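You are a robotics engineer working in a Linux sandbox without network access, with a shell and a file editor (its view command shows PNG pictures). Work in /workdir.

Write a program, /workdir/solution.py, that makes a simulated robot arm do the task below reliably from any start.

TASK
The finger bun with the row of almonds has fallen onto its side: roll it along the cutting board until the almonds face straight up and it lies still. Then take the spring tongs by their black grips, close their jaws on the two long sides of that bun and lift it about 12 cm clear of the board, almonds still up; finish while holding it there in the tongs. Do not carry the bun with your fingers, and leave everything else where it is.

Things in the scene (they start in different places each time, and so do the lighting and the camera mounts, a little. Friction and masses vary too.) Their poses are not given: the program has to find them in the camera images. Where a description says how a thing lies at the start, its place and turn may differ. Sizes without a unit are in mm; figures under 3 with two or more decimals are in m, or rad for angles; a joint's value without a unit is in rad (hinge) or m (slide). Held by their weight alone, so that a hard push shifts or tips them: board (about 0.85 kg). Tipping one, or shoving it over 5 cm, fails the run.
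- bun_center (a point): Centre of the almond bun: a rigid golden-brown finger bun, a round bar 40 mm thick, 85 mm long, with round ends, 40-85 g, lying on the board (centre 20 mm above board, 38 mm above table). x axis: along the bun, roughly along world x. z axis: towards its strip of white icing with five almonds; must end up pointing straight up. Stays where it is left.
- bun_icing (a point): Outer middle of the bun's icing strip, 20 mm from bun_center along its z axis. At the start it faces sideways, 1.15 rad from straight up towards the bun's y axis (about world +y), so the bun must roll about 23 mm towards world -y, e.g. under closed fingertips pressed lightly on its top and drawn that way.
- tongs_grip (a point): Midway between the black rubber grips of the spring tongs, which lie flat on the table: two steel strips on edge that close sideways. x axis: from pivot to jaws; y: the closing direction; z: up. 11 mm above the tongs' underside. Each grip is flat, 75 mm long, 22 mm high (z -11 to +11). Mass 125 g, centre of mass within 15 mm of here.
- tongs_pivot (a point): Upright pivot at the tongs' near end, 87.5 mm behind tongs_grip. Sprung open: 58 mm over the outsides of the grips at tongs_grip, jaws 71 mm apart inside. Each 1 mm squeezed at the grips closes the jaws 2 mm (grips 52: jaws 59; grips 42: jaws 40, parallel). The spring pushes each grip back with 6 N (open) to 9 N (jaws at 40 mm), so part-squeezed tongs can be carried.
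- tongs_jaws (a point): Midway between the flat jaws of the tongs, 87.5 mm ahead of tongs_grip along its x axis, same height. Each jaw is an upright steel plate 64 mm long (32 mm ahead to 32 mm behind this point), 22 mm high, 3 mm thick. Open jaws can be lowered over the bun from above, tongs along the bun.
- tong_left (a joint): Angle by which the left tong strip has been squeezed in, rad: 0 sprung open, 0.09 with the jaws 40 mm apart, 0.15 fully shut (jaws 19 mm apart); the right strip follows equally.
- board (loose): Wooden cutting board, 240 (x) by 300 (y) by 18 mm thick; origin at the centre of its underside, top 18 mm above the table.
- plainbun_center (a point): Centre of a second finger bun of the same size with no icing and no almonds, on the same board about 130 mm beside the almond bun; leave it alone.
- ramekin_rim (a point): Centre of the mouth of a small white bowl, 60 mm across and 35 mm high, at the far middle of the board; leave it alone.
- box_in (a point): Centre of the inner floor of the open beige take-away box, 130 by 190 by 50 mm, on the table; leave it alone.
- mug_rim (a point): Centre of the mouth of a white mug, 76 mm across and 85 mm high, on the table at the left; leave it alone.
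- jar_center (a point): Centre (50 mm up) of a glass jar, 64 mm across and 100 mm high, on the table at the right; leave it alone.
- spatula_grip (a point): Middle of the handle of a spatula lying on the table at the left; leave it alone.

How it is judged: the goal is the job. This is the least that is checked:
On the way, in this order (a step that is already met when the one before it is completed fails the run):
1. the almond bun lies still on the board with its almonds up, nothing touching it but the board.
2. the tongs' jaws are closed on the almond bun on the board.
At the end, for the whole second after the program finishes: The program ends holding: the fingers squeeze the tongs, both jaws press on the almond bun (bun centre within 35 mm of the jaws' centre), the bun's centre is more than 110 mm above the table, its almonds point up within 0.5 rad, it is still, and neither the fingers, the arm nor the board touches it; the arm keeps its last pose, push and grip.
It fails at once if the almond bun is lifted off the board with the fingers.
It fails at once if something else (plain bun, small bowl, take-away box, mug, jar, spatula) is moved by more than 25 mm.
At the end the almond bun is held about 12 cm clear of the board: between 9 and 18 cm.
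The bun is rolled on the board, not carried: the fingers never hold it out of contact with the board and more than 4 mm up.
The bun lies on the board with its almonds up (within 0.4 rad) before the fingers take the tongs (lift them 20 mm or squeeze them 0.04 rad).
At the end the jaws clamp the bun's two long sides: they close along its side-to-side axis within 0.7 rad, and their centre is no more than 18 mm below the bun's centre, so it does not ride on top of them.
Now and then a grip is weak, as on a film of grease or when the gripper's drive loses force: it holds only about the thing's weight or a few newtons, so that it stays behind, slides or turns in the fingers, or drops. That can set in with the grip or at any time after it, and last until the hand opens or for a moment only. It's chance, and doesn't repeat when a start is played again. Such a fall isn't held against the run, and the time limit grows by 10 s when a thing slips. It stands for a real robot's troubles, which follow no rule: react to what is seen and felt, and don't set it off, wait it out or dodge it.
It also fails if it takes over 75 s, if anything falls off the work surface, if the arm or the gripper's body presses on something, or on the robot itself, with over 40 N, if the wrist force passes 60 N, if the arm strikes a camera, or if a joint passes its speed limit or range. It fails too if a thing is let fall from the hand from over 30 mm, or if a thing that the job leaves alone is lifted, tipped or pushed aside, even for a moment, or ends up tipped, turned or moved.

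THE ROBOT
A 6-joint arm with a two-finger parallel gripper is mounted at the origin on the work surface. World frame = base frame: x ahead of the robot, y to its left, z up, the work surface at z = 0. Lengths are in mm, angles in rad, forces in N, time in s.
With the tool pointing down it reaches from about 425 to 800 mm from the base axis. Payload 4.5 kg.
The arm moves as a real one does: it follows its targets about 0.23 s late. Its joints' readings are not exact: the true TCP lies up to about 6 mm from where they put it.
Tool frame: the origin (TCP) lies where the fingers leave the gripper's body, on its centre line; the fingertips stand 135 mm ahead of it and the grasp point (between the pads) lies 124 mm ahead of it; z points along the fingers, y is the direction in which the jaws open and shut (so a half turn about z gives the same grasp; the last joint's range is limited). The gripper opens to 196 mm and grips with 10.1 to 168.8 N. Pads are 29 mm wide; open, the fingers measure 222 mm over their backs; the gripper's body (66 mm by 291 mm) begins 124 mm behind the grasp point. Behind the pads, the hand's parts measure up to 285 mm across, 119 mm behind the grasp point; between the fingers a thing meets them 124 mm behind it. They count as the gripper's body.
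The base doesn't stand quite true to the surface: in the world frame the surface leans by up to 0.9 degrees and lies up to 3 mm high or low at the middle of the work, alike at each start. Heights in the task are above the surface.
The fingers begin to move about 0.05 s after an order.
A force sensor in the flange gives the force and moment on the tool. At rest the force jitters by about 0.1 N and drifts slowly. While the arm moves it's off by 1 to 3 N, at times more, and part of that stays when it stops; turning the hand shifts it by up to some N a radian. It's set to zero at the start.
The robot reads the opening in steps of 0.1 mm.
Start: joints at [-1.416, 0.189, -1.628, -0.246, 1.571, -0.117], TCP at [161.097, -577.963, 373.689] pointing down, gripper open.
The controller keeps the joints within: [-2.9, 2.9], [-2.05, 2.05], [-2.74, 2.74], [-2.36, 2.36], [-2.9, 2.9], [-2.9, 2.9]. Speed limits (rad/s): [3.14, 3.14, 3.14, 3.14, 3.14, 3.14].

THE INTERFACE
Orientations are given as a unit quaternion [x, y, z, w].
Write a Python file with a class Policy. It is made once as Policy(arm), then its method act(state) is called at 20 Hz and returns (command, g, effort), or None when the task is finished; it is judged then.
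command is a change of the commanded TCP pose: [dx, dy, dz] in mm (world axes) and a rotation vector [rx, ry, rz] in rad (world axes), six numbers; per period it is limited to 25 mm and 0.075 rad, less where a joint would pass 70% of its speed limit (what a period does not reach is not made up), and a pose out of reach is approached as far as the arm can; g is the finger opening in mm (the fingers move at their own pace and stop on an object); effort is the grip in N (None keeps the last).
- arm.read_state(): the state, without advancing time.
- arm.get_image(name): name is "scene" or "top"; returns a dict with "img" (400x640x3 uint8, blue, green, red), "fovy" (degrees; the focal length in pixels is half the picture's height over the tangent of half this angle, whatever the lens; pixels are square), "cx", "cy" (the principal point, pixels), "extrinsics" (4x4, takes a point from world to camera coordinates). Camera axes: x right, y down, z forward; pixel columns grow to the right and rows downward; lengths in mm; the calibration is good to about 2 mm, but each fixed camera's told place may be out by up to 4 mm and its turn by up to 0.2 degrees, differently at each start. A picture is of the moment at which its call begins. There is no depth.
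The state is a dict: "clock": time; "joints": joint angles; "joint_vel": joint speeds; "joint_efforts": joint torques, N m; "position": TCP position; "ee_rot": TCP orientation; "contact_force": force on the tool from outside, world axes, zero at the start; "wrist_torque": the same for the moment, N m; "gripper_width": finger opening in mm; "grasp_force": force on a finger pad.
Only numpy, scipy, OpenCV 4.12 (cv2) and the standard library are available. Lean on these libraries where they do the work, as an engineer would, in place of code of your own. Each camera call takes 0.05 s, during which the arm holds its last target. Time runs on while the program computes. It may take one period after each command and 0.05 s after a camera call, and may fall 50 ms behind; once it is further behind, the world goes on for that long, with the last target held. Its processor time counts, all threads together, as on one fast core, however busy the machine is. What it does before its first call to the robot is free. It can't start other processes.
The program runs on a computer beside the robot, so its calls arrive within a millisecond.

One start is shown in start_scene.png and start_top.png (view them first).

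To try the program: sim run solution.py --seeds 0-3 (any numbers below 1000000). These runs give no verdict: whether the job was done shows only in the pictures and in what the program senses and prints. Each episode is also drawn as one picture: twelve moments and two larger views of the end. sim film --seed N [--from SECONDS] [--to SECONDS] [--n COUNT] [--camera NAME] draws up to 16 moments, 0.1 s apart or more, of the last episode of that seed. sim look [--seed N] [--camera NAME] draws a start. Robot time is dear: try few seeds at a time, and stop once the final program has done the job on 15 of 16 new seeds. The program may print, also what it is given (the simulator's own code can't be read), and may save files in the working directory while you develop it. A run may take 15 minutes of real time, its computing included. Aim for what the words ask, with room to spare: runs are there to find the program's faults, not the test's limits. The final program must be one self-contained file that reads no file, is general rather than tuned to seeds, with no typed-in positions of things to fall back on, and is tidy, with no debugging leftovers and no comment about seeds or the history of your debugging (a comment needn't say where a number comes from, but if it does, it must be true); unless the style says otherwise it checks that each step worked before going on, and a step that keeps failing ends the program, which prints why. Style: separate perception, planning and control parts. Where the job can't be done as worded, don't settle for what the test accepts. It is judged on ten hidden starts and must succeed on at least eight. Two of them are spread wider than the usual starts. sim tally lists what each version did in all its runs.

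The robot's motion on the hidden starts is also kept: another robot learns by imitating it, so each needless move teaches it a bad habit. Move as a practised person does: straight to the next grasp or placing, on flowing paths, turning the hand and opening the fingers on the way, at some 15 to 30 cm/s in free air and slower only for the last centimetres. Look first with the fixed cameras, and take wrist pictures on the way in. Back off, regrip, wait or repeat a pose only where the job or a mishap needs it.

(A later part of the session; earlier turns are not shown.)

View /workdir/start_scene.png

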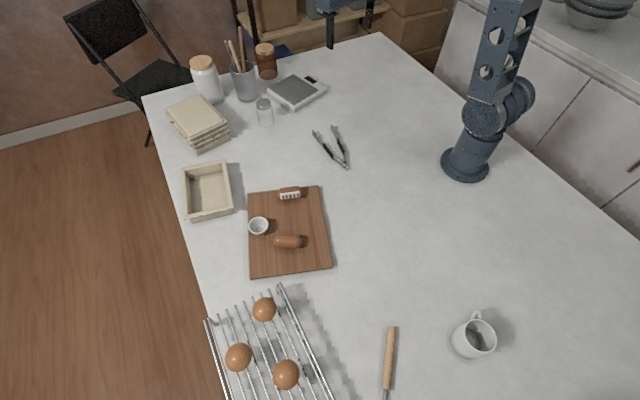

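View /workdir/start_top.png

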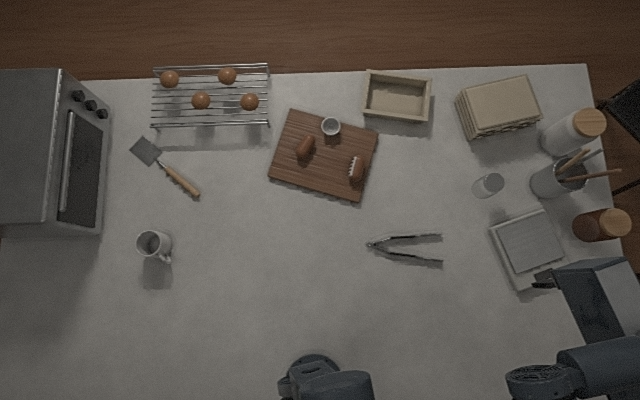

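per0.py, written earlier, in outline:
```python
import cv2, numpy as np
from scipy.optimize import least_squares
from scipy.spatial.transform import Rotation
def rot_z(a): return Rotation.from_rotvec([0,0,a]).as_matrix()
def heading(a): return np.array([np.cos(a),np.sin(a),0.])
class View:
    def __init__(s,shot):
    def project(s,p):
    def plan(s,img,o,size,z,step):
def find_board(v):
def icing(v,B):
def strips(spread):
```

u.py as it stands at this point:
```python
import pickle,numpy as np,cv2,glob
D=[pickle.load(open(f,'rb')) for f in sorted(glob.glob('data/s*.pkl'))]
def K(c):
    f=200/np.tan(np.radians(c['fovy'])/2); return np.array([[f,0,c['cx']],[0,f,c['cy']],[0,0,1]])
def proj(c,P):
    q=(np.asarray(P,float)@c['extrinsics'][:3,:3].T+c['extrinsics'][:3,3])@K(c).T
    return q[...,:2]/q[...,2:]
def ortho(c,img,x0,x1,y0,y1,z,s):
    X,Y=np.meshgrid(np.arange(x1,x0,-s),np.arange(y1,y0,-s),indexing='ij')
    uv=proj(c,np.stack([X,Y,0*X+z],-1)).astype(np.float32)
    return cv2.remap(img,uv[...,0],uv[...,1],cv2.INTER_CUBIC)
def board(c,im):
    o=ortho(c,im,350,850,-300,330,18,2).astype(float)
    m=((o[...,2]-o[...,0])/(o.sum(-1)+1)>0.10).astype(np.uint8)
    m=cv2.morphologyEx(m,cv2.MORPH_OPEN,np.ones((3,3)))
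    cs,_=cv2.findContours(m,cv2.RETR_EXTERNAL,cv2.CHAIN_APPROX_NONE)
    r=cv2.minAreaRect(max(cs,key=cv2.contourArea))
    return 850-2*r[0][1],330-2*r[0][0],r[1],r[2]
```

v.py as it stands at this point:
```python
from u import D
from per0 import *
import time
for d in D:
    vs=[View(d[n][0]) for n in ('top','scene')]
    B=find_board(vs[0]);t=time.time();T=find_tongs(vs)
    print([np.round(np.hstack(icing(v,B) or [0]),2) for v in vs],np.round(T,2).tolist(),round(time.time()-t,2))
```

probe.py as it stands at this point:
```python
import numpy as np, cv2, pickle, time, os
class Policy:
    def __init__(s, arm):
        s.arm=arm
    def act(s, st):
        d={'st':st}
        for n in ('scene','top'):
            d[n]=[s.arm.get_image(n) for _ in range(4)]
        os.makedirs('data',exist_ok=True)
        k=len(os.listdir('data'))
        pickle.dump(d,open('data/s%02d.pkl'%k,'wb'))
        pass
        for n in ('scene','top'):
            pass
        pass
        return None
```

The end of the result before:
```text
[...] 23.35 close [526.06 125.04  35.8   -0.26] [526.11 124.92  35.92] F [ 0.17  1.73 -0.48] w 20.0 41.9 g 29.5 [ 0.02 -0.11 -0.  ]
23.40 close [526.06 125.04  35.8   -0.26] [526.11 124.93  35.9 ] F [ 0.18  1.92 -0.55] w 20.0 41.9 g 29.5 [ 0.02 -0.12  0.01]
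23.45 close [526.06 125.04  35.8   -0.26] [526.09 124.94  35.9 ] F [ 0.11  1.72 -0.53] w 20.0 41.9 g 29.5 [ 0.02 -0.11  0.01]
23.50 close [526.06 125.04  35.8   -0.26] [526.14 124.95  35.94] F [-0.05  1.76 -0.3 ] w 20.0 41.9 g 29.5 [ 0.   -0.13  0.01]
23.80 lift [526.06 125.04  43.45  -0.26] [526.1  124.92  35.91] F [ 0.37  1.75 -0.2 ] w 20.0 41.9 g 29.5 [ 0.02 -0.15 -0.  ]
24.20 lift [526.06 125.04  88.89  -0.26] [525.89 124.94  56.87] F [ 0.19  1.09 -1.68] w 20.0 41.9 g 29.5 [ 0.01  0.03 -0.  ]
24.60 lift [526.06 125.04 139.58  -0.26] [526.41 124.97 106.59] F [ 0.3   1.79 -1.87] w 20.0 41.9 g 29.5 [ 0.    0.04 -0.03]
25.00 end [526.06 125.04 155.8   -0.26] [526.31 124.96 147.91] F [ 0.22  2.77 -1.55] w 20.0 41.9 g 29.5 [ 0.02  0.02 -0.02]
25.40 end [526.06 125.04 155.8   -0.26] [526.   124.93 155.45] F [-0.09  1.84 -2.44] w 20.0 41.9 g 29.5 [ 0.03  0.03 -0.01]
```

```bash
cd /workdir; cat > sh.py <<'E'
import pickle,sys,numpy as np,cv2
from per0 import View
log,shots=pickle.load(open(sys.argv[1],'rb'))
T=[]
for d in shots:
  for n in ('scene','top'):
    if n=='top' and d['tag'] not in('after','hover','low','end'): continue
    v=View(d[n]); P=[610,110,50] if d['tag'] not in('around','gripped') else [539,-344,11]
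    u,w=v.project(P).astype(int); h=45
    im=cv2.resize(d[n]['img'][w-h:w+h,u-h:u+h],(480,480),interpolation=cv2.INTER_CUBIC)
    im=np.clip(im*1.3,0,255).astype(np.uint8);cv2.putText(im,d['tag'],(5,20),0,.7,(0,255,255),2);T.append(im)
while len(T)%4:T.append(T[0]*0)
cv2.imwrite('pics/a.png',np.vstack([np.hstack(T[i:i+4]) for i in range(0,len(T),4)]))
E
python3 sh.py data/e0.pkl
```

View /workdir/pics/a.png

View /workdir/pics/film_16_2.png

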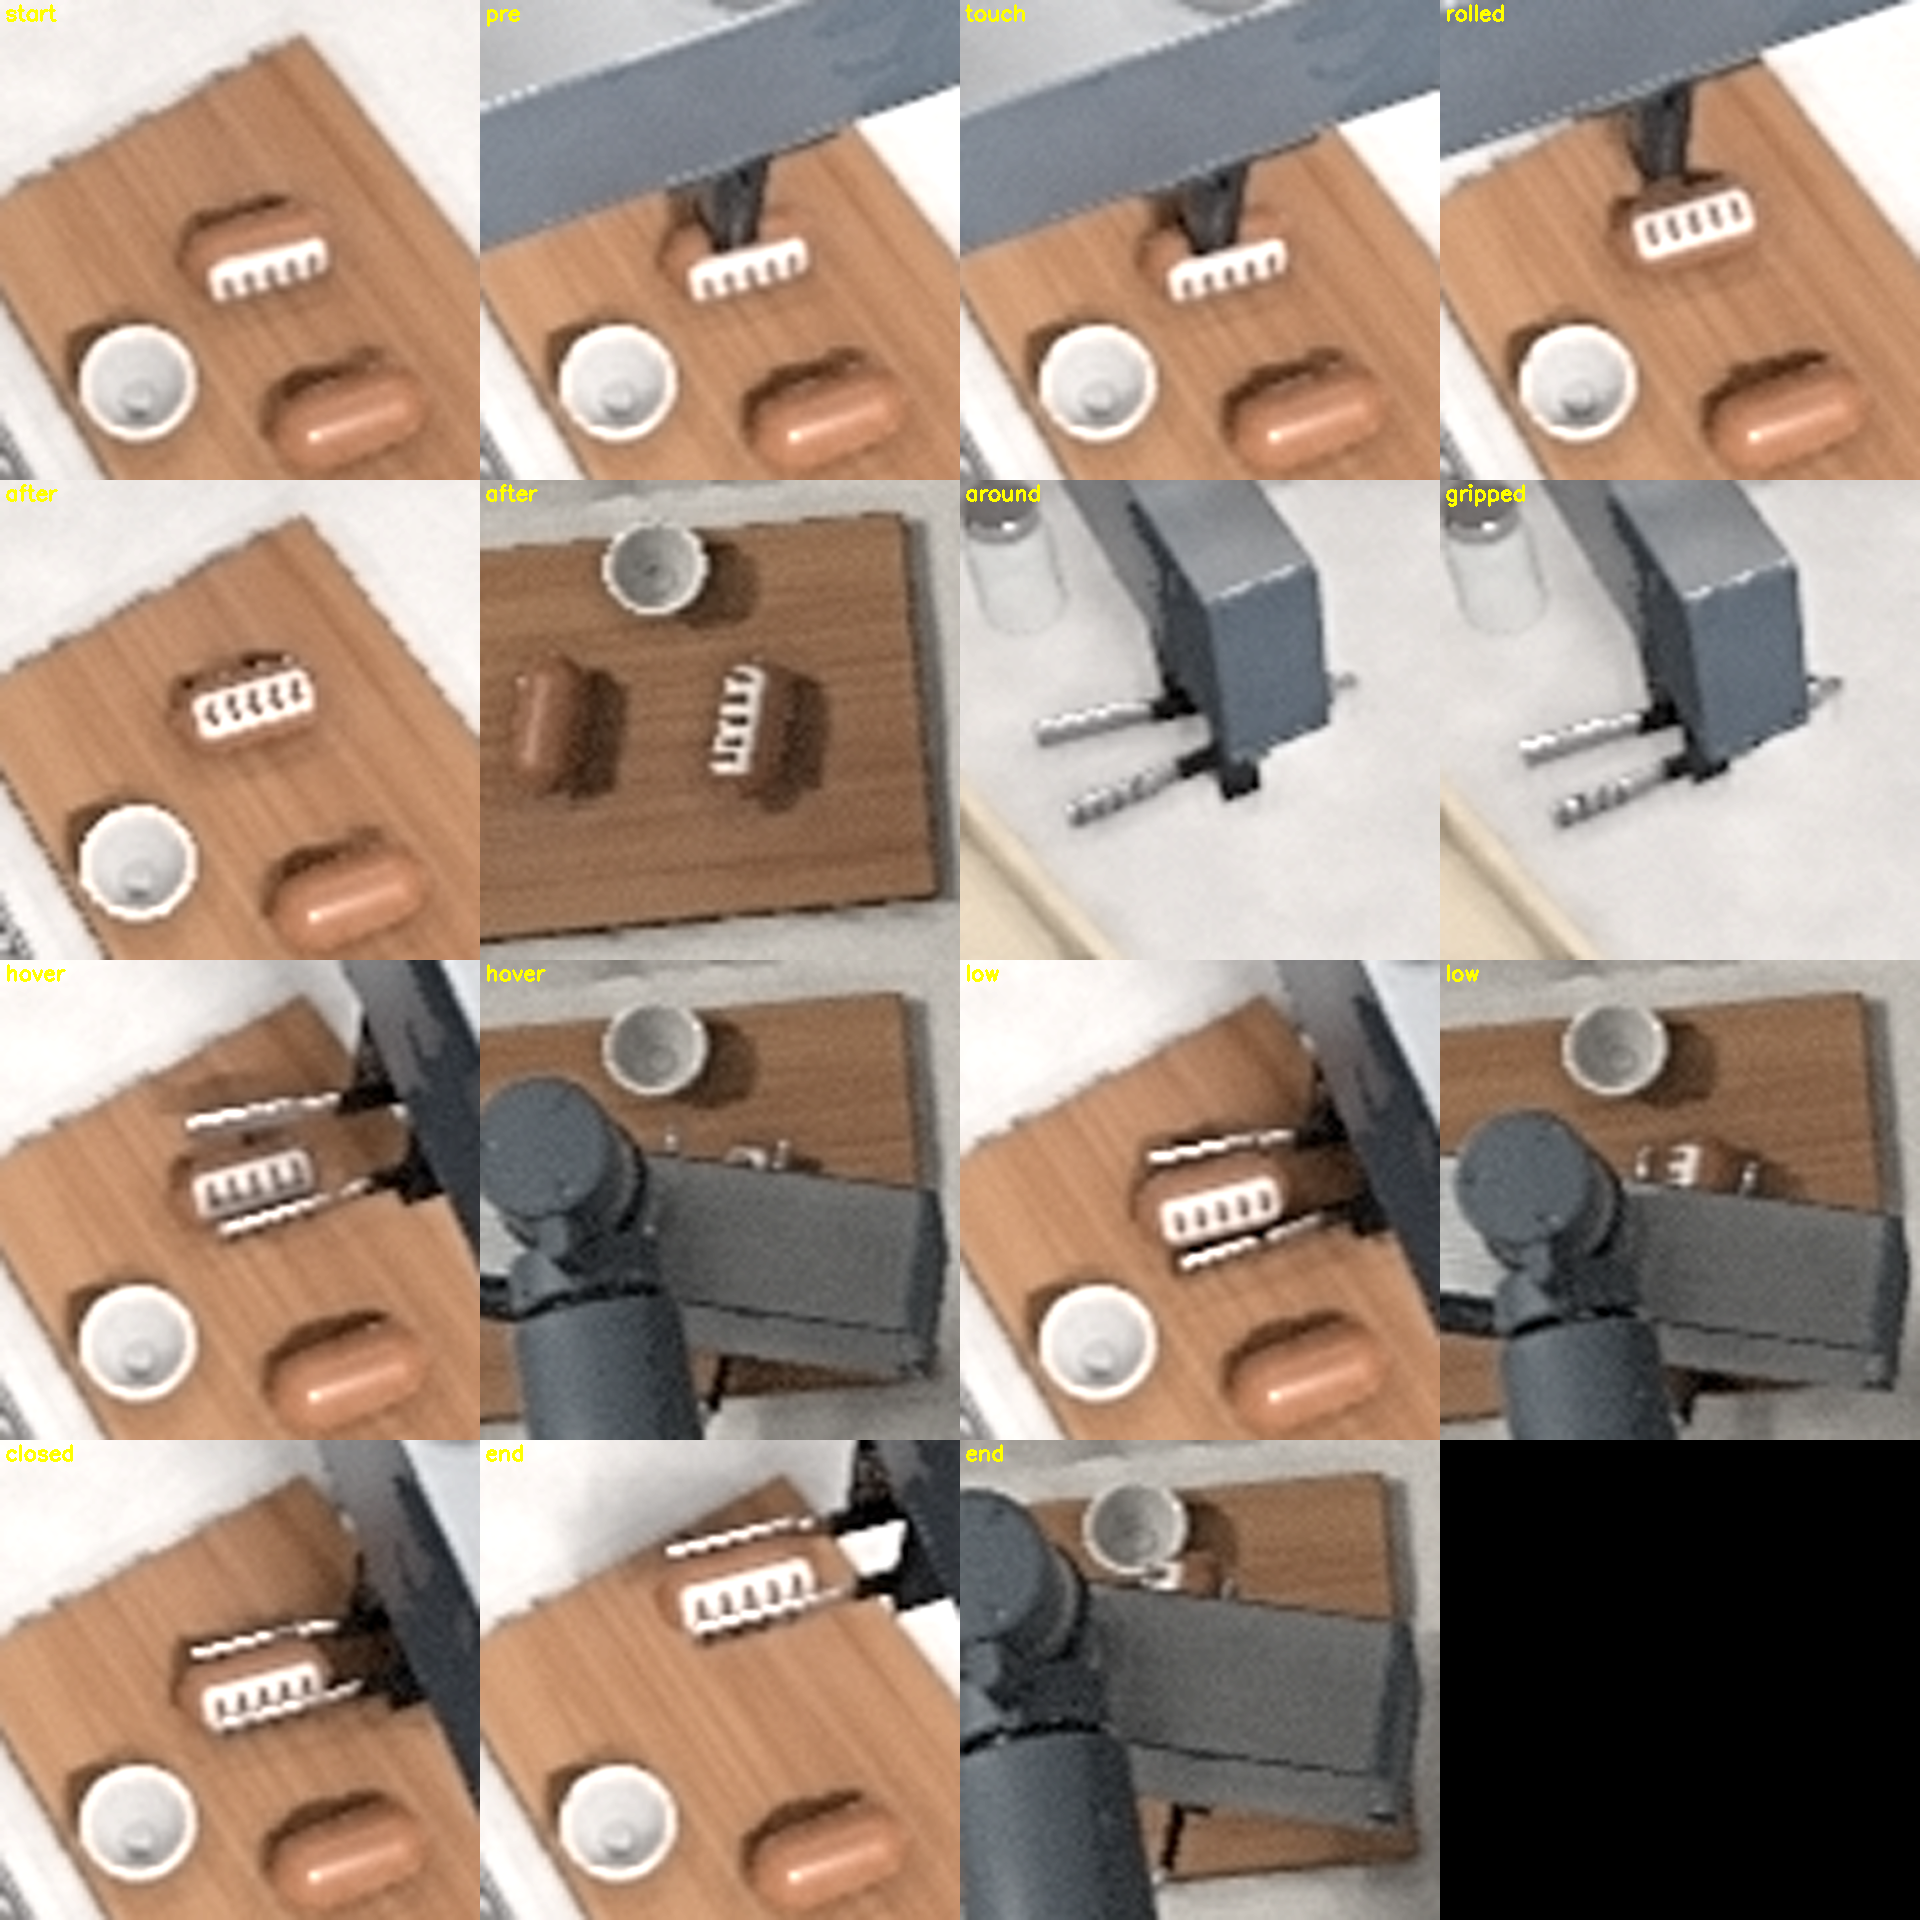

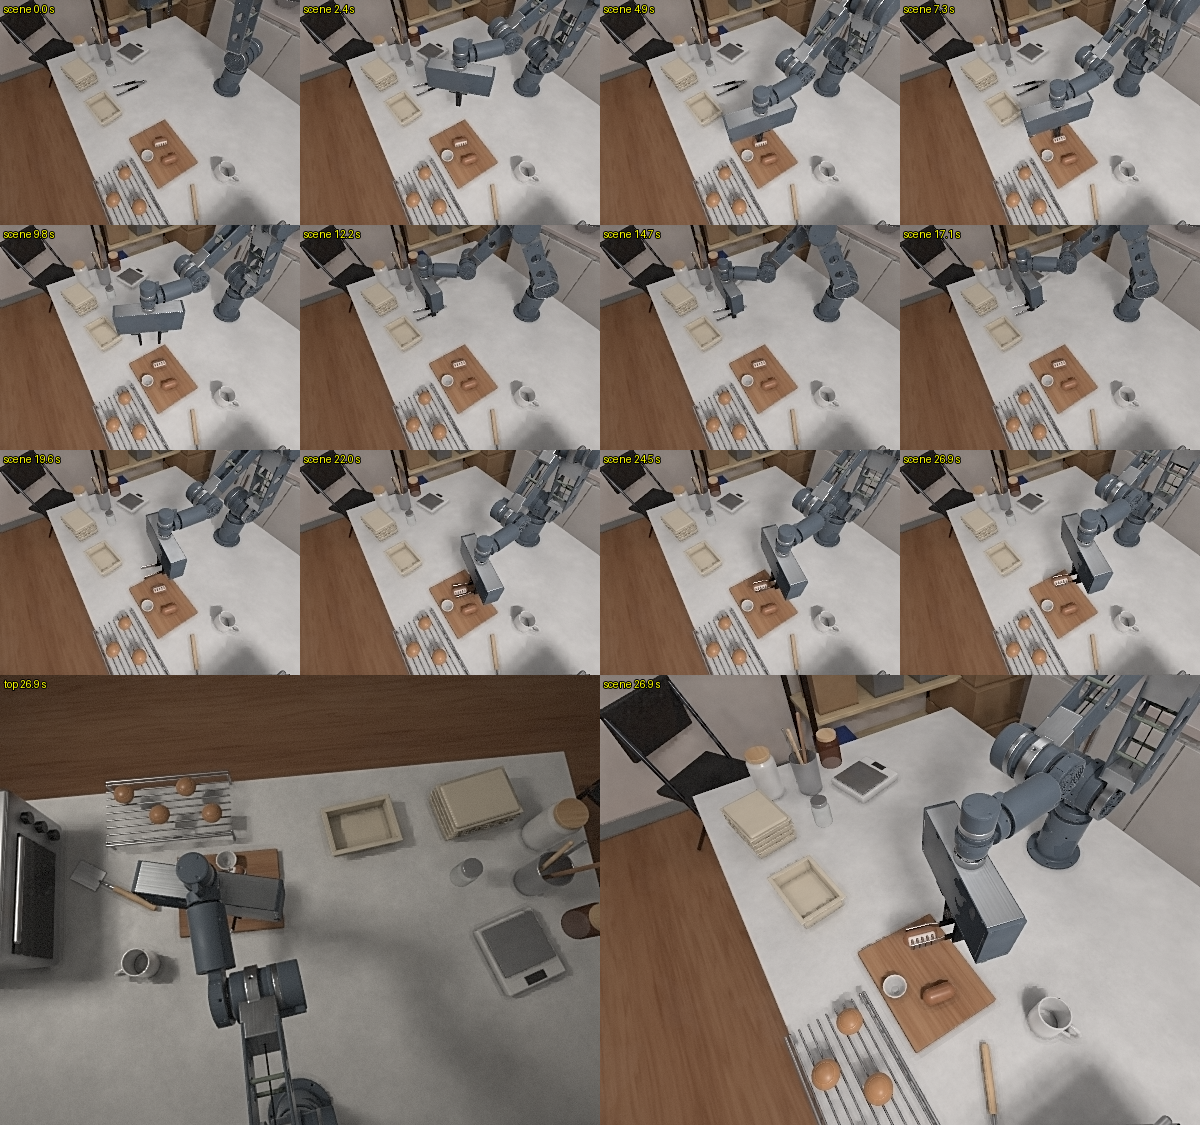

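```bash
cd /workdir; cat > kin.py <<'E'
import pickle,numpy as np
log,_=pickle.load(open('data/e0.pkl','rb'))
q=np.array([l[3]['joints'] for l in log]);p=np.array([l[3]['position'] for l in log])
r=p[:,0]*np.cos(q[:,0])+p[:,1]*np.sin(q[:,0]);t=-p[:,0]*np.sin(q[:,0])+p[:,1]*np.cos(q[:,0])
print(t.mean(),t.std());print(q[::40].round(2),r[::40].round(),p[::40,2].round())
a=q[:,1];b=q[:,1]-q[:,2]
A=np.vstack([np.c_[np.sin(a),np.cos(a),np.sin(b),np.cos(b),1+0*a,0*a],np.c_[np.cos(a),-np.sin(a),np.cos(b),-np.sin(b),0*a,1+0*a]])
x,res,*_=np.linalg.lstsq(A,np.r_[r,p[:,2]],rcond=None);print(x,np.sqrt(res/len(A)))
from scipy.optimize import fsolve
for z in(140,170,220,290):
  for R in (340,360,380,400,425,450):
    rr=np.sqrt(R*R-t.mean()**2)
    f=lambda v:[np.dot([np.sin(v[0]),np.cos(v[0]),np.sin(v[1]),np.cos(v[1]),1,0],x)-rr,np.dot([np.cos(v[0]),-np.sin(v[0]),np.cos(v[1]),-np.sin(v[1]),0,1],x)-z]
    v=fsolve(f,[0.1,2.3]);print(z,R,np.round([v[0],v[0]-v[1],np.pi/2-v[1]],2))
E
python3 kin.py
cat > bunfit.py <<'E'
from per0 import *
from scipy.special import expit
def find_bowl(v,B):
    o=B.min(0)-30;im=v.plan(v.grey,o,B.max(0)-o+30,53,1.0)
    g=np.arange(-40,41);r=np.hypot(*np.meshgrid(g,g))
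    t=(np.exp(-.5*((r-28.5)/2)**2)-.5*np.exp(-.5*((r-28.5)/4)**2)).astype(np.float32)
    s=cv2.matchTemplate(im,t-t.mean(),cv2.TM_CCORR);_,m,_,(i,j)=cv2.minMaxLoc(s)
    pk=lambda a:.5*(a[0]-a[2])/(a[0]-2*a[1]+a[2])
    return o+40+[i+pk(s[j,i-1:i+2]),j+pk(s[j-1:j+2,i])]
def shift(v,d): v.P[:,3]-=v.P[:,:2]@d; v.eye[:2]+=d
SH=dict(L=31,W=10,top=21,th=4,sp=11.5,ax=2.5,ay=5.5,az=2,azc=22,blur=.55)
def bun_rot(yaw,roll):
    c,s,C,S=np.cos(yaw),np.sin(yaw),np.cos(roll),np.sin(roll)
    return np.array([[c,-s*C,-s*S],[s,c*C,c*S],[0,-S,C]])
class Patch:
    def __init__(s,v,c,yaw):
        s.c=np.array(c,float);d=v.eye-s.c;dist=np.linalg.norm(d);s.d=d/dist
        e=np.cross([0,0,1],s.d);e/=np.linalg.norm(e);s.E=np.array([e,np.cross(s.d,e)])
        u,w=np.round(v.project(s.c)).astype(int);U,W=np.meshgrid(np.arange(u-26,u+27),np.arange(w-26,w+27))
        H=v.P@np.vstack([np.c_[s.E.T,s.c],[0,0,1]])
        q=np.c_[U.ravel(),W.ravel(),np.ones(U.size)]@np.linalg.inv(H).T;q=q[:,:2]/q[:,2:]
        s.px=np.linalg.norm(q[1]-q[0])
        keep=np.linalg.norm(seg(q,s.E@heading(yaw)*22.5),axis=1)<31
        s.q=q[keep];s.U,s.W=U.ravel()[keep],W.ravel()[keep]
        s.I=cv2.GaussianBlur(v.grey,(0,0),0.6)[s.W,s.U];s.I=s.I/np.median(s.I)
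    def render(s,x,sh,S=SH):
        c=np.array([x[0],x[1],s.c[2]]);R=bun_rot(x[2],x[3]);A=s.E@R;d=s.d@R
        q=s.q-s.E@(c-s.c);k=1.7/(S['blur']*s.px)
        n=seg(q,A[:,0]*22.5)/20;r=np.hypot(*n.T);body=expit(k*20*(1-r))
        n=n/np.maximum(r,1)[:,None];nz=np.sqrt(np.maximum(1-r*r,0)+.02)
        shade=expit((21-np.hypot(*seg(q-sh,A[:,0]*22.5).T))/2)
        def face(c,a,b):
            out=1;t=q-c
            for e,f in((a,b),(b,a)):
                m=np.array([-f[1],f[0]])/np.hypot(*f);h=abs(e@m);u=t@m
                out=out*(expit(k*(u+h))-expit(k*(u-h)))
            return out
        X,Y,Z=A.T;L,W,T,th=S['L'],S['W'],S['top'],S['th']
        top=face(Z*T,X*L,Y*W)*(d[2]>0)
        side=face(Z*(T-th/2)+np.sign(d[1])*W*Y,X*L,Z*th/2)
        end=face(Z*(T-th/2)+np.sign(d[0])*L*X,Y*W,Z*th/2)
        M=A*[S['ax'],S['ay'],S['az']];Q=np.linalg.inv(np.linalg.cholesky(M@M.T))
        t=(q-Z*S['azc'])@Q.T;t=t[:,None]-np.arange(-2,3)[:,None]*(Q@X*S['sp'])
        rho=np.hypot(t[...,0],t[...,1])+1e-6;g=t@Q;g=np.hypot(g[...,0],g[...,1])/rho+1e-6
        nut=expit(k*(1-rho)/g).sum(1)
        rest=np.clip(1-top-side-end,0,1)*(1-nut);b=body*rest;o=(1-body)*rest
        return np.array([top*(1-nut),(side+end)*(1-nut),nut,b,b*n[:,0],b*n[:,1],b*nz,o,o*shade]).T
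    def res(s,x,sh,S=SH):
        B=s.render(x,sh,S)
        G=B.T@B;lam=np.zeros((9,9));lam[:2,:2]=[[.64*2,-.8*2],[-.8*2,2]]
        s.k=np.linalg.solve(G+lam+1e-2*np.eye(9),B.T@s.I);s.fit=B@s.k
        return s.fit-s.I
def seg(q,a): return q-np.clip(q@a/(a@a),-1,1)[:,None]*a
def fit(ps,x0,S=SH):
    sh=[]
    for p in ps:
        c=[18*heading(a)[:2] for a in np.arange(8)*np.pi/4];sh+=list(min(c,key=lambda h:(p.res(x0,h,S)**2).sum()))
    f=lambda z:np.concatenate([ps[0].res(z[:4]+[z[8],z[9],0,0],z[4:6],S),ps[1].res(z[:4]-[z[8],z[9],0,0],z[6:8],S),z[8:]*.3])
    return least_squares(f,np.r_[x0,sh,0,0],x_scale=[1,1,.03,.05,3,3,3,3,1,1],ftol=1e-3),f
E
cat > v.py <<'E'
from u import D
from bunfit import *
import time,pickle
np.set_printoptions(precision=2,suppress=True,linewidth=200)
log,shots=pickle.load(open('data/e0.pkl','rb'))
sets=[{n:d[n][0] for n in('top','scene')} for d in D]+[s for s in shots if s['tag']=='after']
out=[]
for i,d in enumerate(sets):
    vs=[View(d[n]) for n in ('top','scene')]
    B=find_board(vs[0]);r=[find_bowl(v,B) for v in vs];m=np.mean(r,0)
    for v,a in zip(vs,r):shift(v,m-a)
    if i<12:
        ic,a,_=icing(vs[0],B+m-r[0]);x0=np.r_[ic-16*heading(a+np.pi/2)[:2],a,1.15]
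    else:x0=np.r_[out[2][1][:2]-13*heading(1.35)[:2],-.22,.5]
    for it in range(2):
        ps=[Patch(v,[*x0[:2],38],x0[2]) for v in vs];t=time.time();R,f=fit(ps,x0);x0=R.x[:4]
    print(i,r[0]-r[1],R.x,round(R.cost,2),round(time.time()-t,2));out.append((ps,R.x))
keys=list(SH)
for it in range(5):
    def g(p):
        S=dict(zip(keys,p));return np.concatenate([np.r_[ps[0].res(z[:4]+[z[8],z[9],0,0],z[4:6],S),ps[1].res(z[:4]-[z[8],z[9],0,0],z[6:8],S)] for ps,z in out])
    R=least_squares(g,list(SH.values()),max_nfev=6);SH.update(zip(keys,R.x));print(R.cost,R.x)
    out=[(ps,fit(ps,z[:4])[0].x) for ps,z in out]
T=[]
for ps,z in out:
    R,f=fit(ps,z[:4]);f(R.x);print(R.x,round(R.cost,2),ps[0].k[:3],ps[1].k[:3]);row=[]
    for p in ps:
        for v in(p.I,p.fit):
            im=np.zeros((53,53));im[p.W-p.W.min(),p.U-p.U.min()]=v*100;row.append(cv2.resize(np.clip(im[:44,:44],0,255).astype(np.uint8),(220,220),interpolation=0))
    T.append(np.hstack(row))
T.append(T[0]*0)
cv2.imwrite('pics/a.png',np.vstack([np.hstack(T[i:i+2]) for i in range(0,14,2)]))
E
OMP_NUM_THREADS=1 OPENBLAS_NUM_THREADS=1 python3 v.py
```

View /workdir/pics/a.png

```text
70.1002922531991 0.07982519441837703
[[-1.42  0.19 -1.63 -0.25  1.57 -0.12]
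 [-0.47 -0.04 -2.21 -0.6   1.57 -0.87]
 [ 0.05  0.45 -1.88 -0.76  1.57 -1.31]
 [ 0.04  0.46 -1.89 -0.78  1.57 -1.32]
 [-0.03  0.43 -1.94 -0.81  1.57 -1.39]
 [-0.41  0.37 -1.95 -0.75  1.57 -0.96]
 [-0.68  0.6  -1.84 -0.87  1.57 -0.59]
 [-0.68  0.63 -1.85 -0.91  1.57 -0.59]
 [-0.68  0.61 -1.85 -0.88  1.57 -0.59]
 [-0.47  0.31 -2.01 -0.75  1.57 -0.33]
 [ 0.1   0.27 -2.12 -0.82  1.57  0.36]
 [ 0.1   0.38 -2.17 -0.98  1.57  0.36]
 [ 0.1   0.14 -2.01 -0.58  1.57  0.36]] [596. 467. 613. 612. 597. 586. 636. 636. 635. 565. 536. 536. 536.] [374. 280. 203. 200. 198. 219. 154. 140. 149. 226. 215. 171. 283.]
[ 3.73810096e+02  1.44395424e-01  3.10749255e+02 -8.89358632e-02
  2.24324519e+02  8.23899369e+01] [0.17522516]
140 340 [ 0.2  -2.83 -1.46]
140 360 [ 0.22 -2.77 -1.42]
140 380 [ 0.24 -2.71 -1.38]
140 400 [ 0.27 -2.65 -1.34]
140 425 [ 0.3  -2.57 -1.3 ]
140 450 [ 0.34 -2.49 -1.25]
170 340 [-0.04 -2.78 -1.17]
170 360 [ 0.02 -2.72 -1.17]
170 380 [ 0.07 -2.67 -1.16]
170 400 [ 0.11 -2.61 -1.15]
170 425 [ 0.17 -2.53 -1.13]
170 450 [ 0.22 -2.46 -1.1 ]
220 340 [-0.3  -2.66 -0.78]
220 360 [-0.23 -2.62 -0.82]
220 380 [-0.16 -2.57 -0.84]
220 400 [-0.09 -2.52 -0.86]
220 425 [-0.02 -2.45 -0.86]
220 450 [ 0.05 -2.39 -0.86]
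290 340 [-0.5  -2.47 -0.4 ]
290 360 [-0.42 -2.44 -0.45]
290 380 [-0.34 -2.4  -0.48]
290 400 [-0.28 -2.36 -0.51]
290 425 [-0.19 -2.3  -0.54]
290 450 [-0.12 -2.24 -0.55]
0 [11.4   4.86] [512.93 109.16   0.87   1.28  16.27 -14.69 -25.15 -17.59   0.33   0.3 ] 4.83 0.07
1 [-1.72  6.36] [526.08  71.33  -0.58   1.31  13.15   8.69 -16.6  -23.4   -0.18   0.57] 4.8 0.04
2 [ 9.95 -0.51] [605.97 108.93  -0.27   1.23  23.58 -22.16  -4.55   1.45  -0.38  -0.13] 4.38 0.06
3 [ 3.19 -0.28] [573.38  43.65   0.3    1.33   3.99 -26.52  11.6   18.9    0.84   0.18] 5.3 0.05
4 [ 0.45 -0.72] [510.01 -51.05  -1.05   1.31  -8.75  17.32  -2.01 -14.28   0.02   0.84] 6.13 0.05
5 [0.91 2.28] [555.17  62.48   0.13   1.27  12.7   -3.45 -17.99 -13.33   0.55   0.32] 5.21 0.05
6 [-2.27  0.18] [448.21 198.42   0.63   1.07  12.41   6.81   2.26 -32.59   0.46   0.61] 4.3 0.14
7 [3.29 0.23] [538.72 -72.99   0.25   1.37  -1.4  -16.63  12.21  -6.74   1.01   0.37] 5.18 0.06
8 [0.21 1.26] [548.6  185.92   0.18   1.27 -15.9   14.93  11.4  -21.58   0.42  -0.01] 4.51 0.07
9 [10.39  0.83] [537.23 206.63   0.72   1.25  13.49 -18.9  -10.39  -7.24   0.34   0.06] 4.34 0.05
10 [ 0.91 -0.97] [623.05 -12.93  -0.07   1.29   9.96   7.58 -10.54 -11.73   0.41  -0.19] 2.99 0.04
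11 [-1.07  2.32] [498.5   98.3    0.04   1.32  -1.11  32.72   2.46 -20.24   0.89   0.33] 4.51 0.06
12 [ 9.99 -0.73] [603.87  98.23  -0.25   0.27  19.3  -20.29  -6.97   7.12  -1.5   -1.1 ] 9.24 0.06
54.031400817723274 [30.88  9.49 21.18  5.21 12.22  3.22  6.16  0.91 23.41  0.67]
50.542319514680244 [30.8   9.42 21.29  5.58 12.23  3.14  6.15  2.01 24.18  0.72]
49.41537125071702 [30.74  9.37 21.34  5.83 12.22  3.26  6.28  2.67 24.69  0.73]
48.92279920598961 [30.71  9.41 21.28  5.87 12.21  3.35  6.4   3.09 24.98  0.74]
48.638452580726835 [30.71  9.47 21.16  5.79 12.21  3.41  6.48  3.32 25.12  0.74]
[511.37 110.14   0.87   1.16  18.81 -13.62 -29.04 -16.78   0.18  -0.76] 3.01 [2.47 2.06 0.95] [1.9 1.7 1. ]
[526.86  71.45  -0.59   1.34  13.7    8.   -18.36 -24.81   0.41   1.09] 2.71 [2.66 2.15 0.9 ] [1.49 1.77 0.54]
[606.14 109.42  -0.27   1.22  24.66 -22.61  -4.43   1.56  -0.46   0.51] 2.78 [2.68 2.25 0.99] [1.98 1.89 0.99]
[573.    44.4    0.29   1.3    5.42 -25.66  10.56  17.5    0.25   0.45] 4.08 [2.3  2.11 0.82] [1.91 1.9  0.99]
[510.25 -50.67  -1.05   1.34 -11.39  21.96  -2.7  -14.58   0.94   1.14] 5.62 [2.3  1.86 0.72] [1.23 1.53 0.63]
[555.47  63.64   0.13   1.21  14.45  -3.77 -18.54 -12.66  -0.08   0.77] 3.61 [2.59 2.25 0.96] [1.99 1.81 0.97]
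[449.   198.32   0.64   1.01  12.81   5.68   5.06 -35.5   -0.48   2.1 ] 4.59 [2.19 1.15 1.2 ] [1.34 1.29 1.72]
[538.27 -71.57   0.25   1.3    0.34 -20.9   10.56  -5.68   0.23   0.4 ] 3.7 [1.84 1.99 0.7 ] [1.62 1.79 0.77]
[548.65 186.89   0.18   1.27 -16.78  15.8   11.25 -31.82   0.3    0.37] 3.73 [2.08 1.9  0.68] [1.32 1.67 0.67]
[535.53 208.51   0.72   1.19  17.04 -19.08 -13.56  -7.16   0.16  -0.61] 3.16 [2.36 2.11 0.89] [1.8  1.83 0.89]
[623.3  -11.43  -0.07   1.23  12.32   7.68 -11.03 -11.67  -0.14   0.26] 1.88 [2.   1.88 0.82] [1.51 1.6  0.8 ]
[498.77  98.81   0.03   1.34  -1.33  32.49   4.13 -28.35   0.63   0.98] 3.67 [2.34 1.95 0.83] [1.45 1.65 0.65]
[604.13  99.69  -0.25   0.2   20.19 -19.85  -7.06   8.83  -2.14  -1.35] 6.83 [2.25 1.74 0.99] [2.05 1.83 0.97]
```

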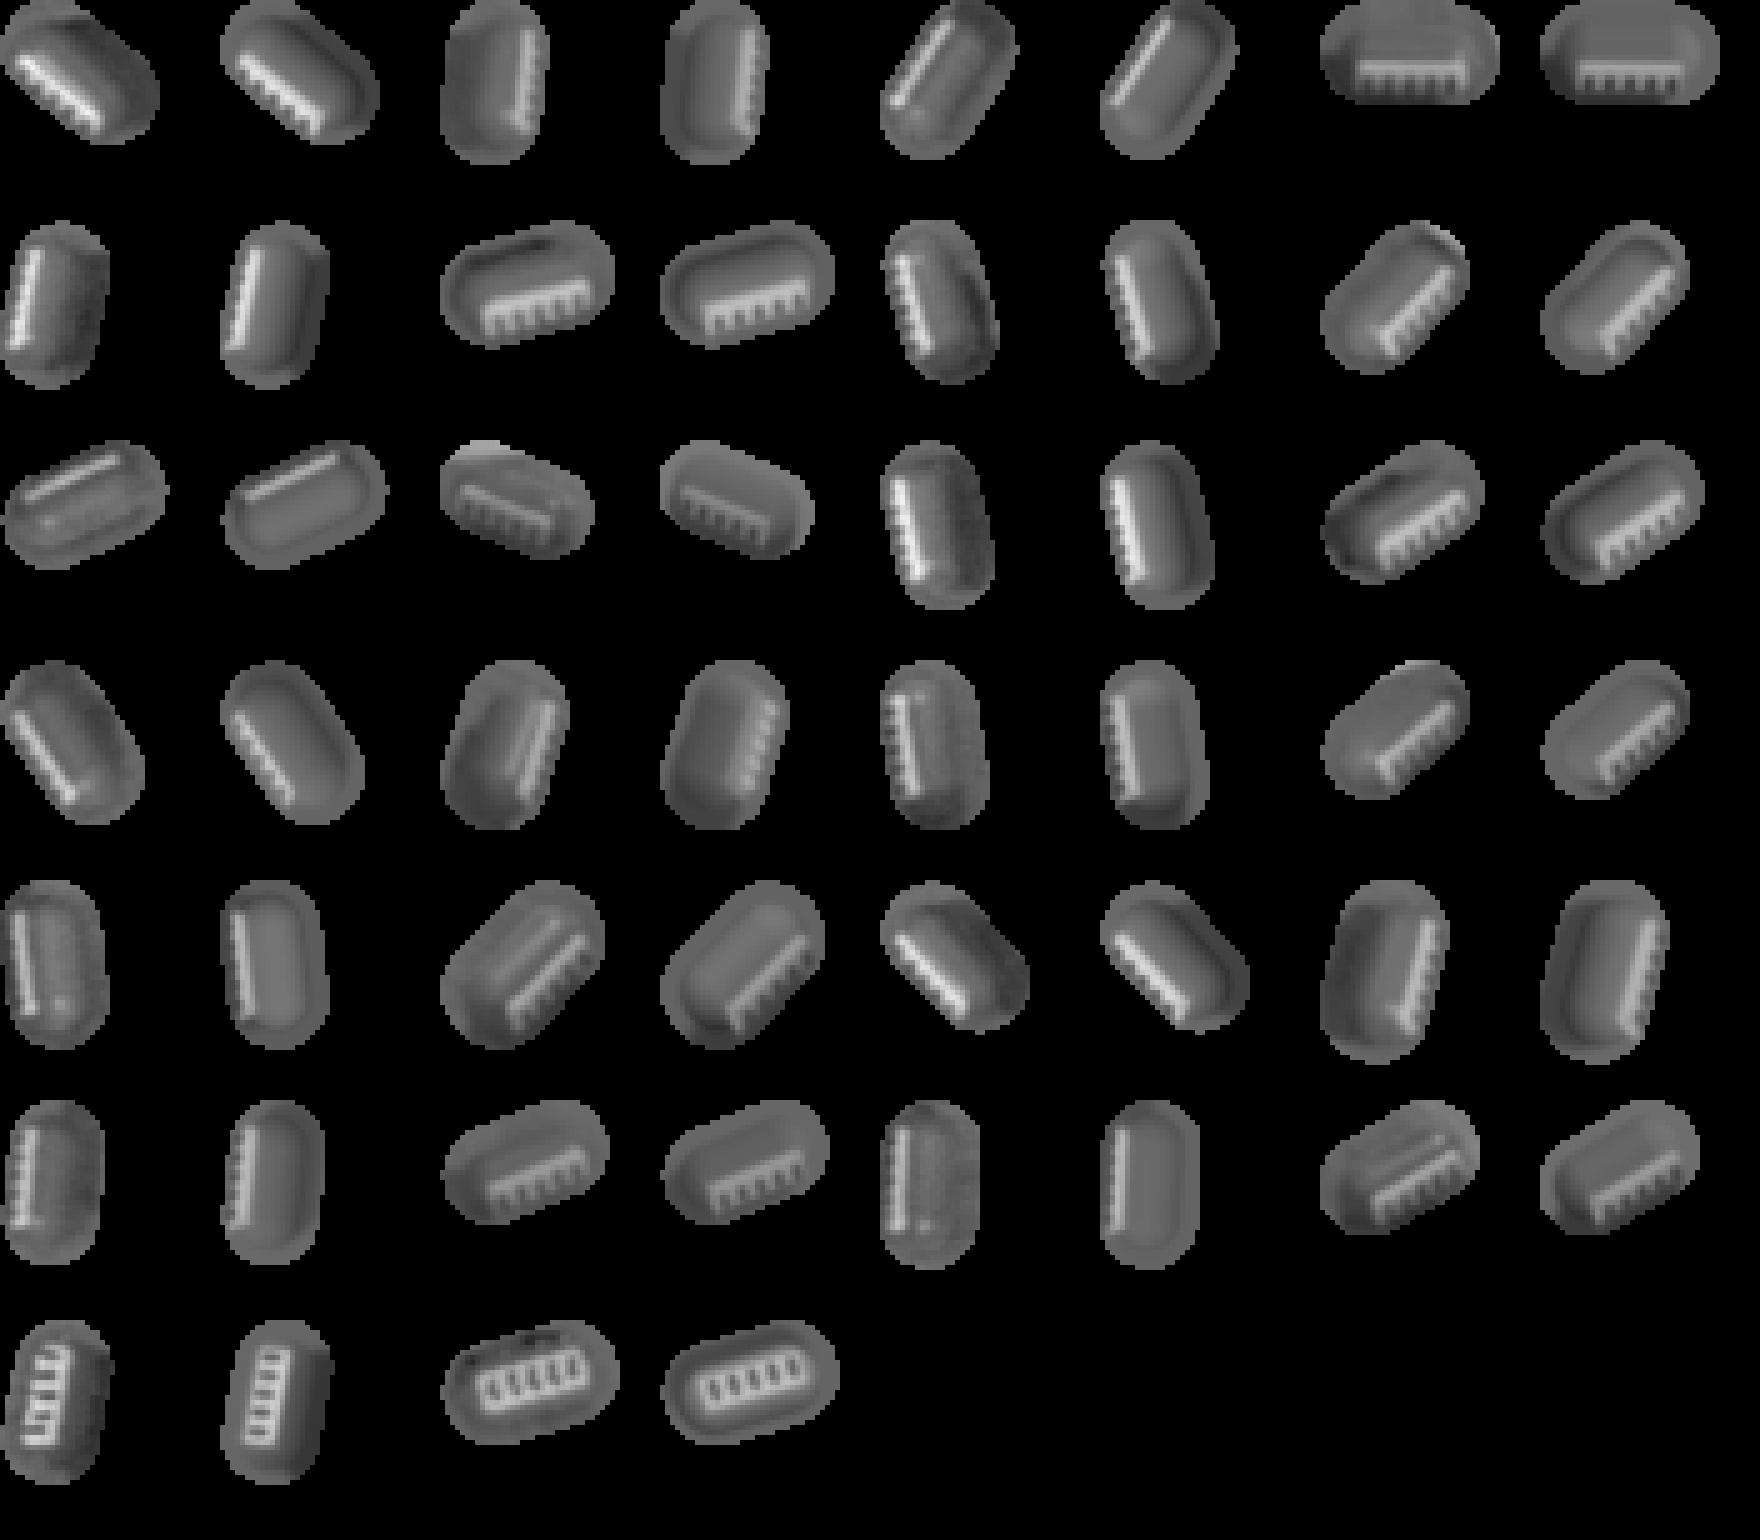

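```bash
cd /workdir; sed -i 's/range(4)/range(2)/' probe.py; for i in $(seq 12 35); do sim run probe.py --seeds $i >/dev/null; done
cat > v.py <<'E'
from u import *
T=[]
for i in range(12,36):
    c=D[i]['top'][0]; im=np.mean([a['img'] for a in D[i]['top']],0).astype(np.uint8)
    o=ortho(c,im,280,800,-620,360,20,2); o=np.clip(o*(150/o.mean()),0,255).astype(np.uint8);cv2.putText(o,str(i),(5,250),0,.7,(0,0,255),2);T.append(o)
cv2.imwrite('pics/a.png',np.vstack([np.hstack(T[i:i+4]) for i in range(0,24,4)]))
log,shots=pickle.load(open('data/e0.pkl','rb'))
cv2.imwrite('pics/b.png',np.vstack([cv2.resize(shots[k]['top']['img'][80:260,100:420],None,fx=4,fy=4,interpolation=0) for k in(4,5)]))
print([np.abs(shots[k]['top']['extrinsics']-shots[0]['top']['extrinsics']).max() for k in range(9)])
E
python3 v.py
```

View /workdir/pics/a.png

View /workdir/pics/b.png

```text
[np.float64(0.0), np.float64(0.0), np.float64(0.0), np.float64(0.0), np.float64(0.0), np.float64(0.0), np.float64(0.0), np.float64(0.0), np.float64(0.0)]
```

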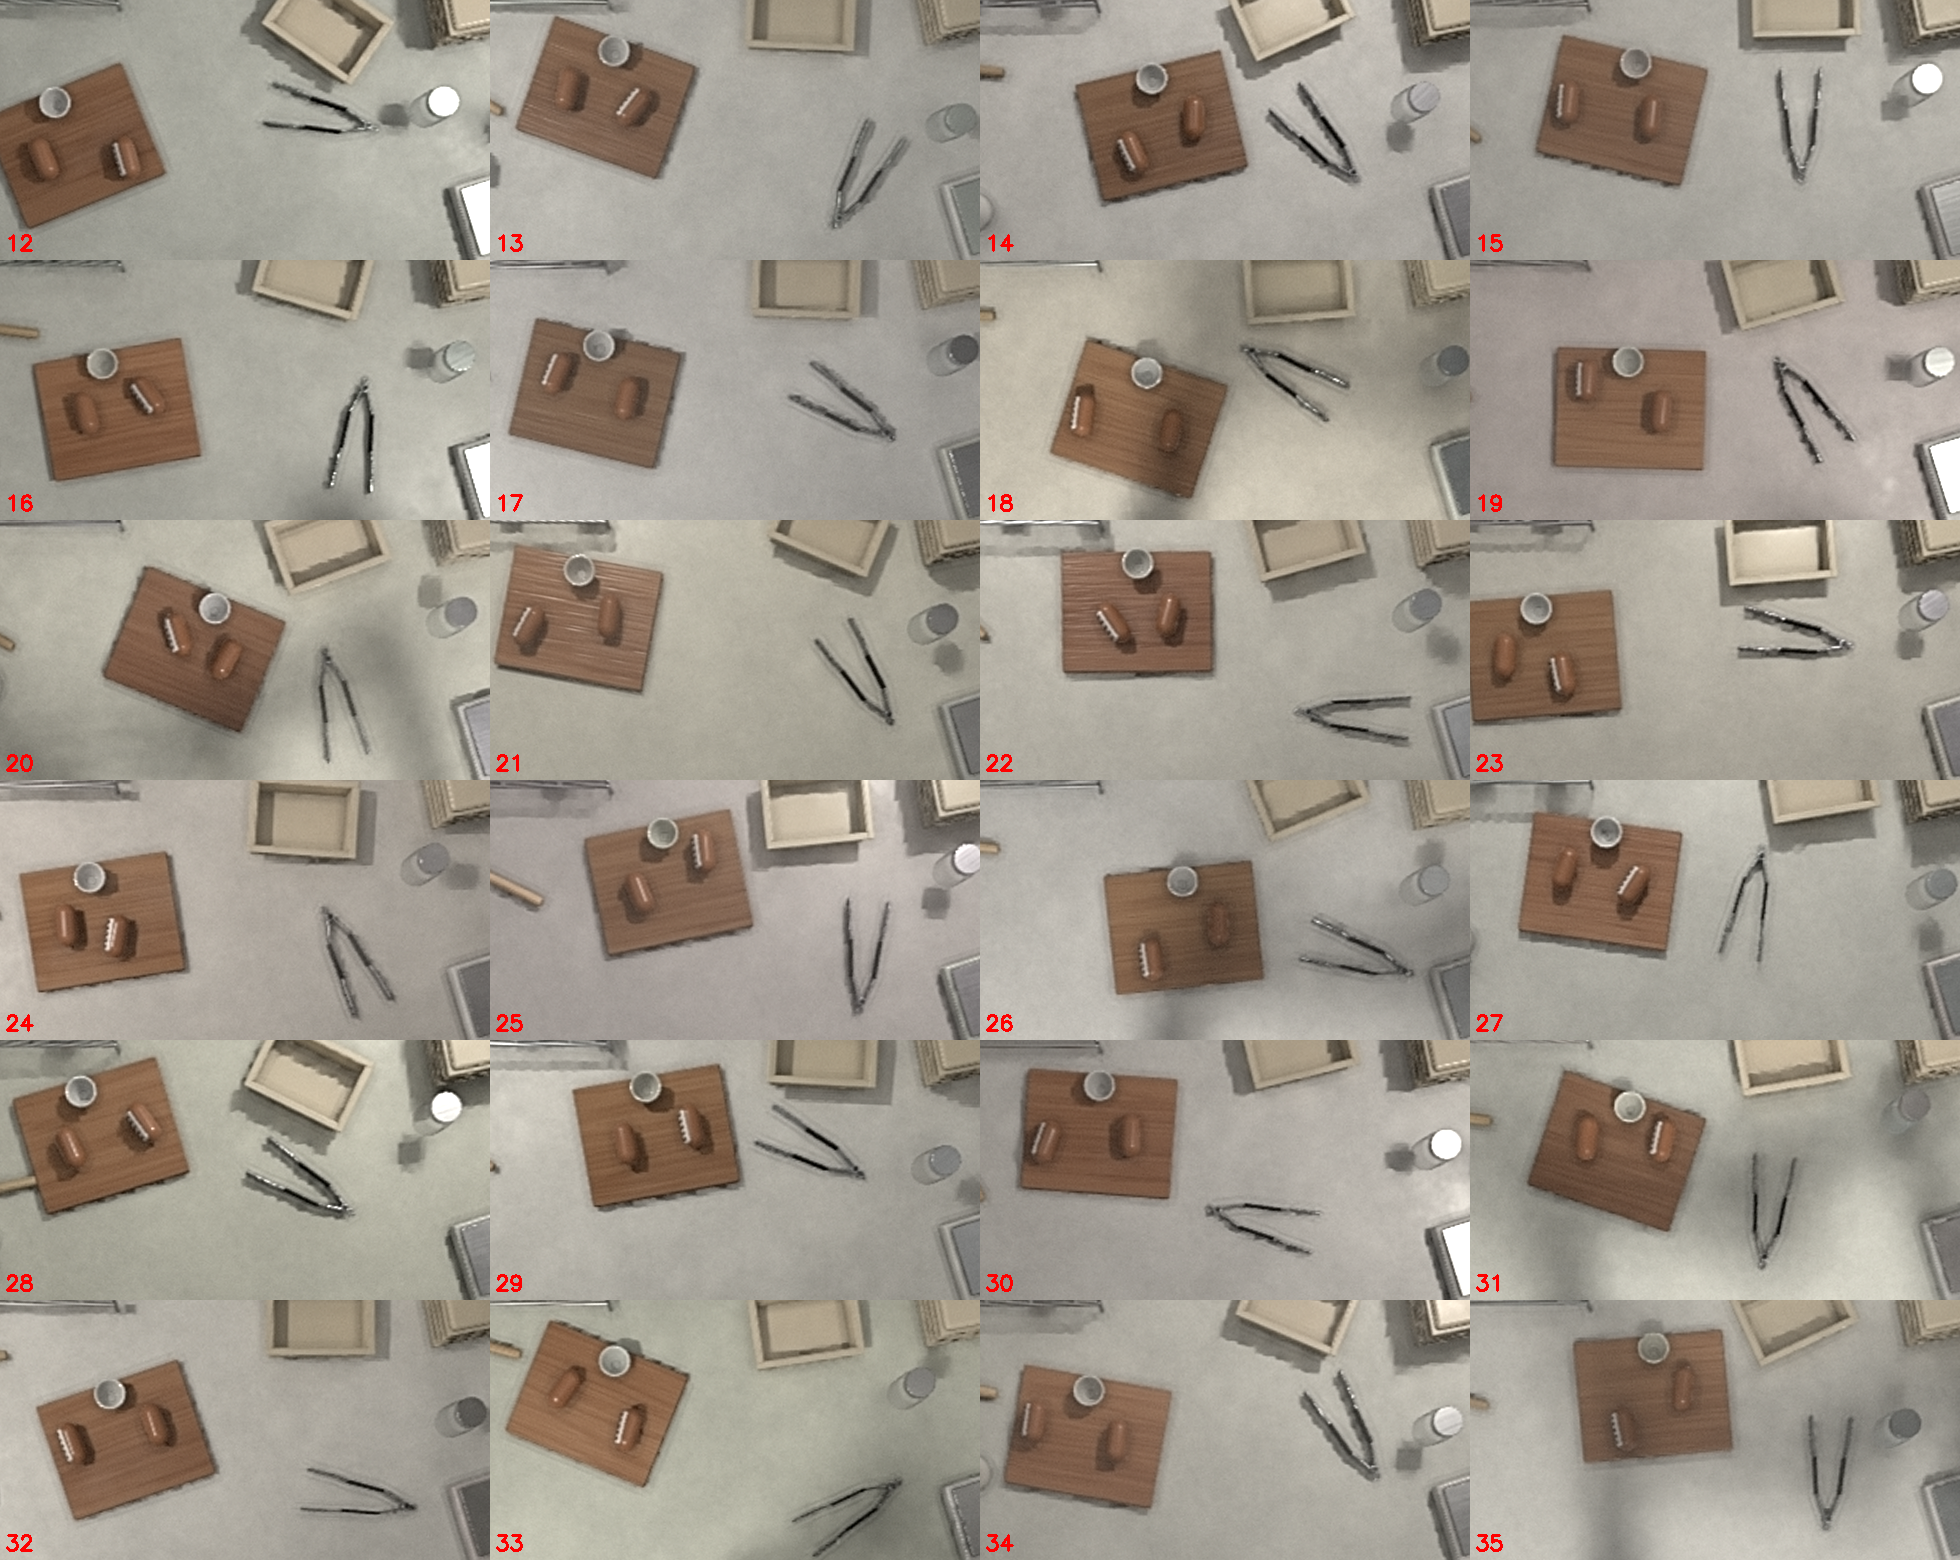

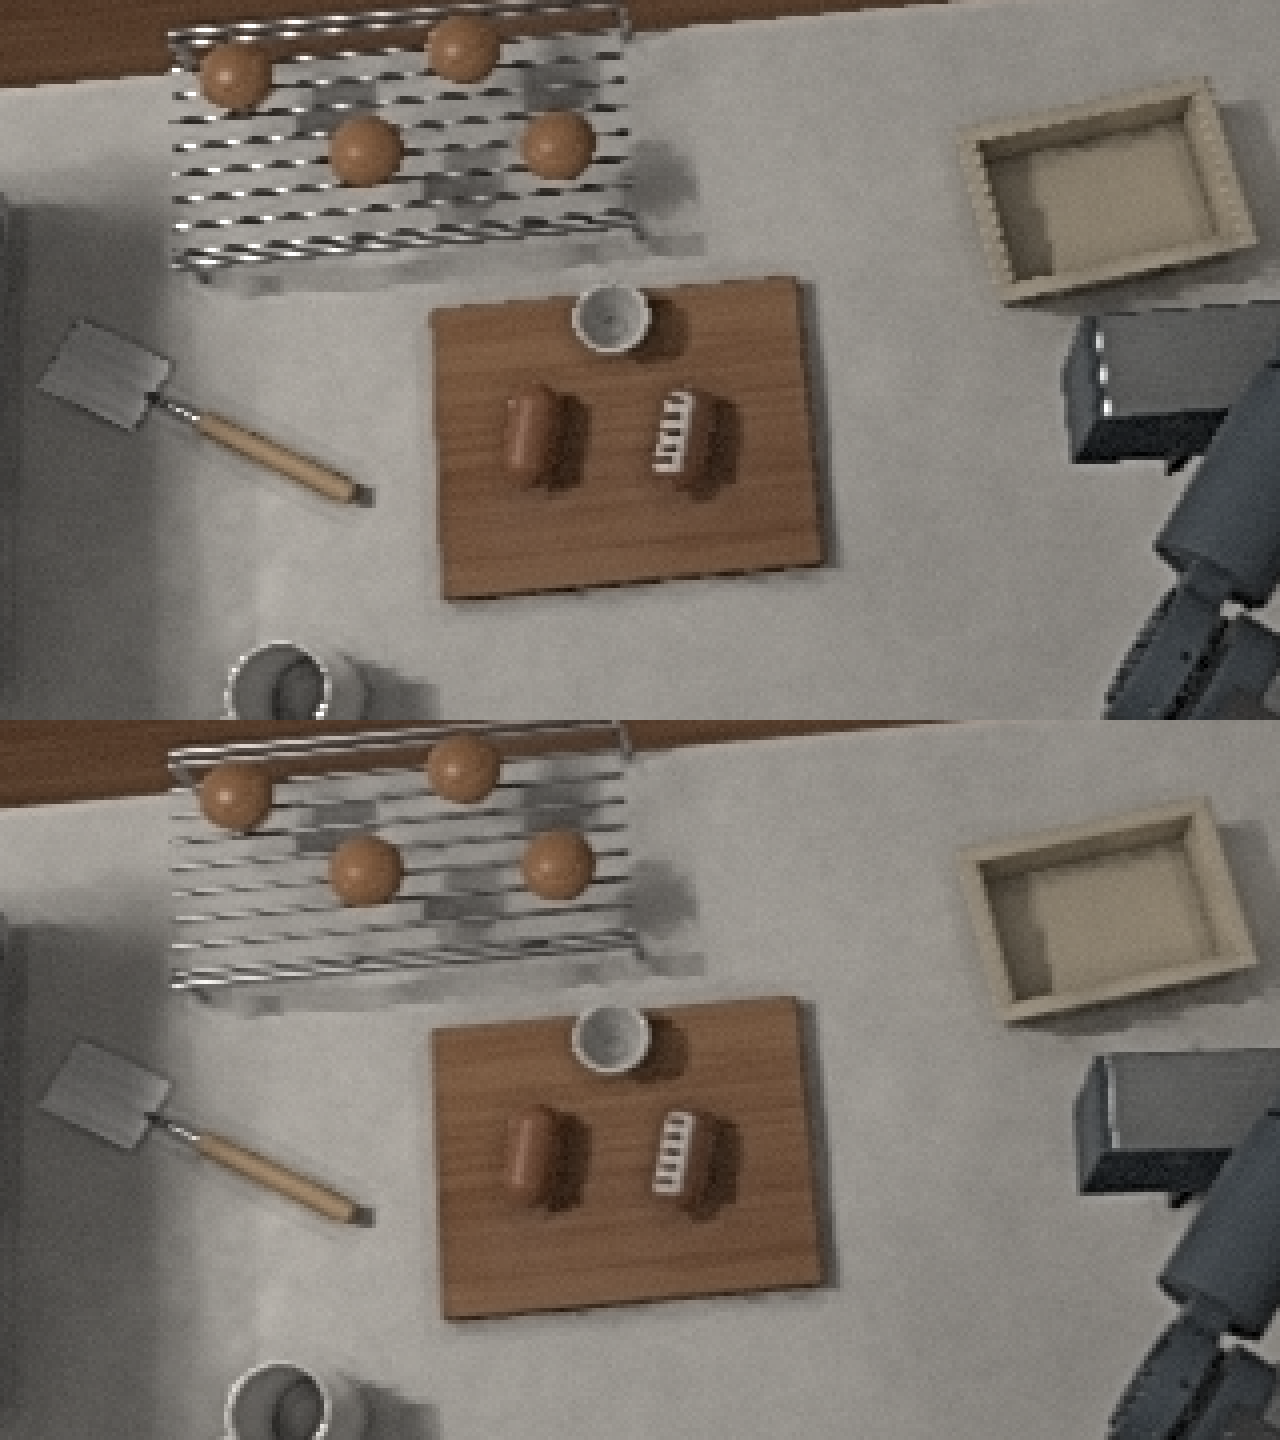

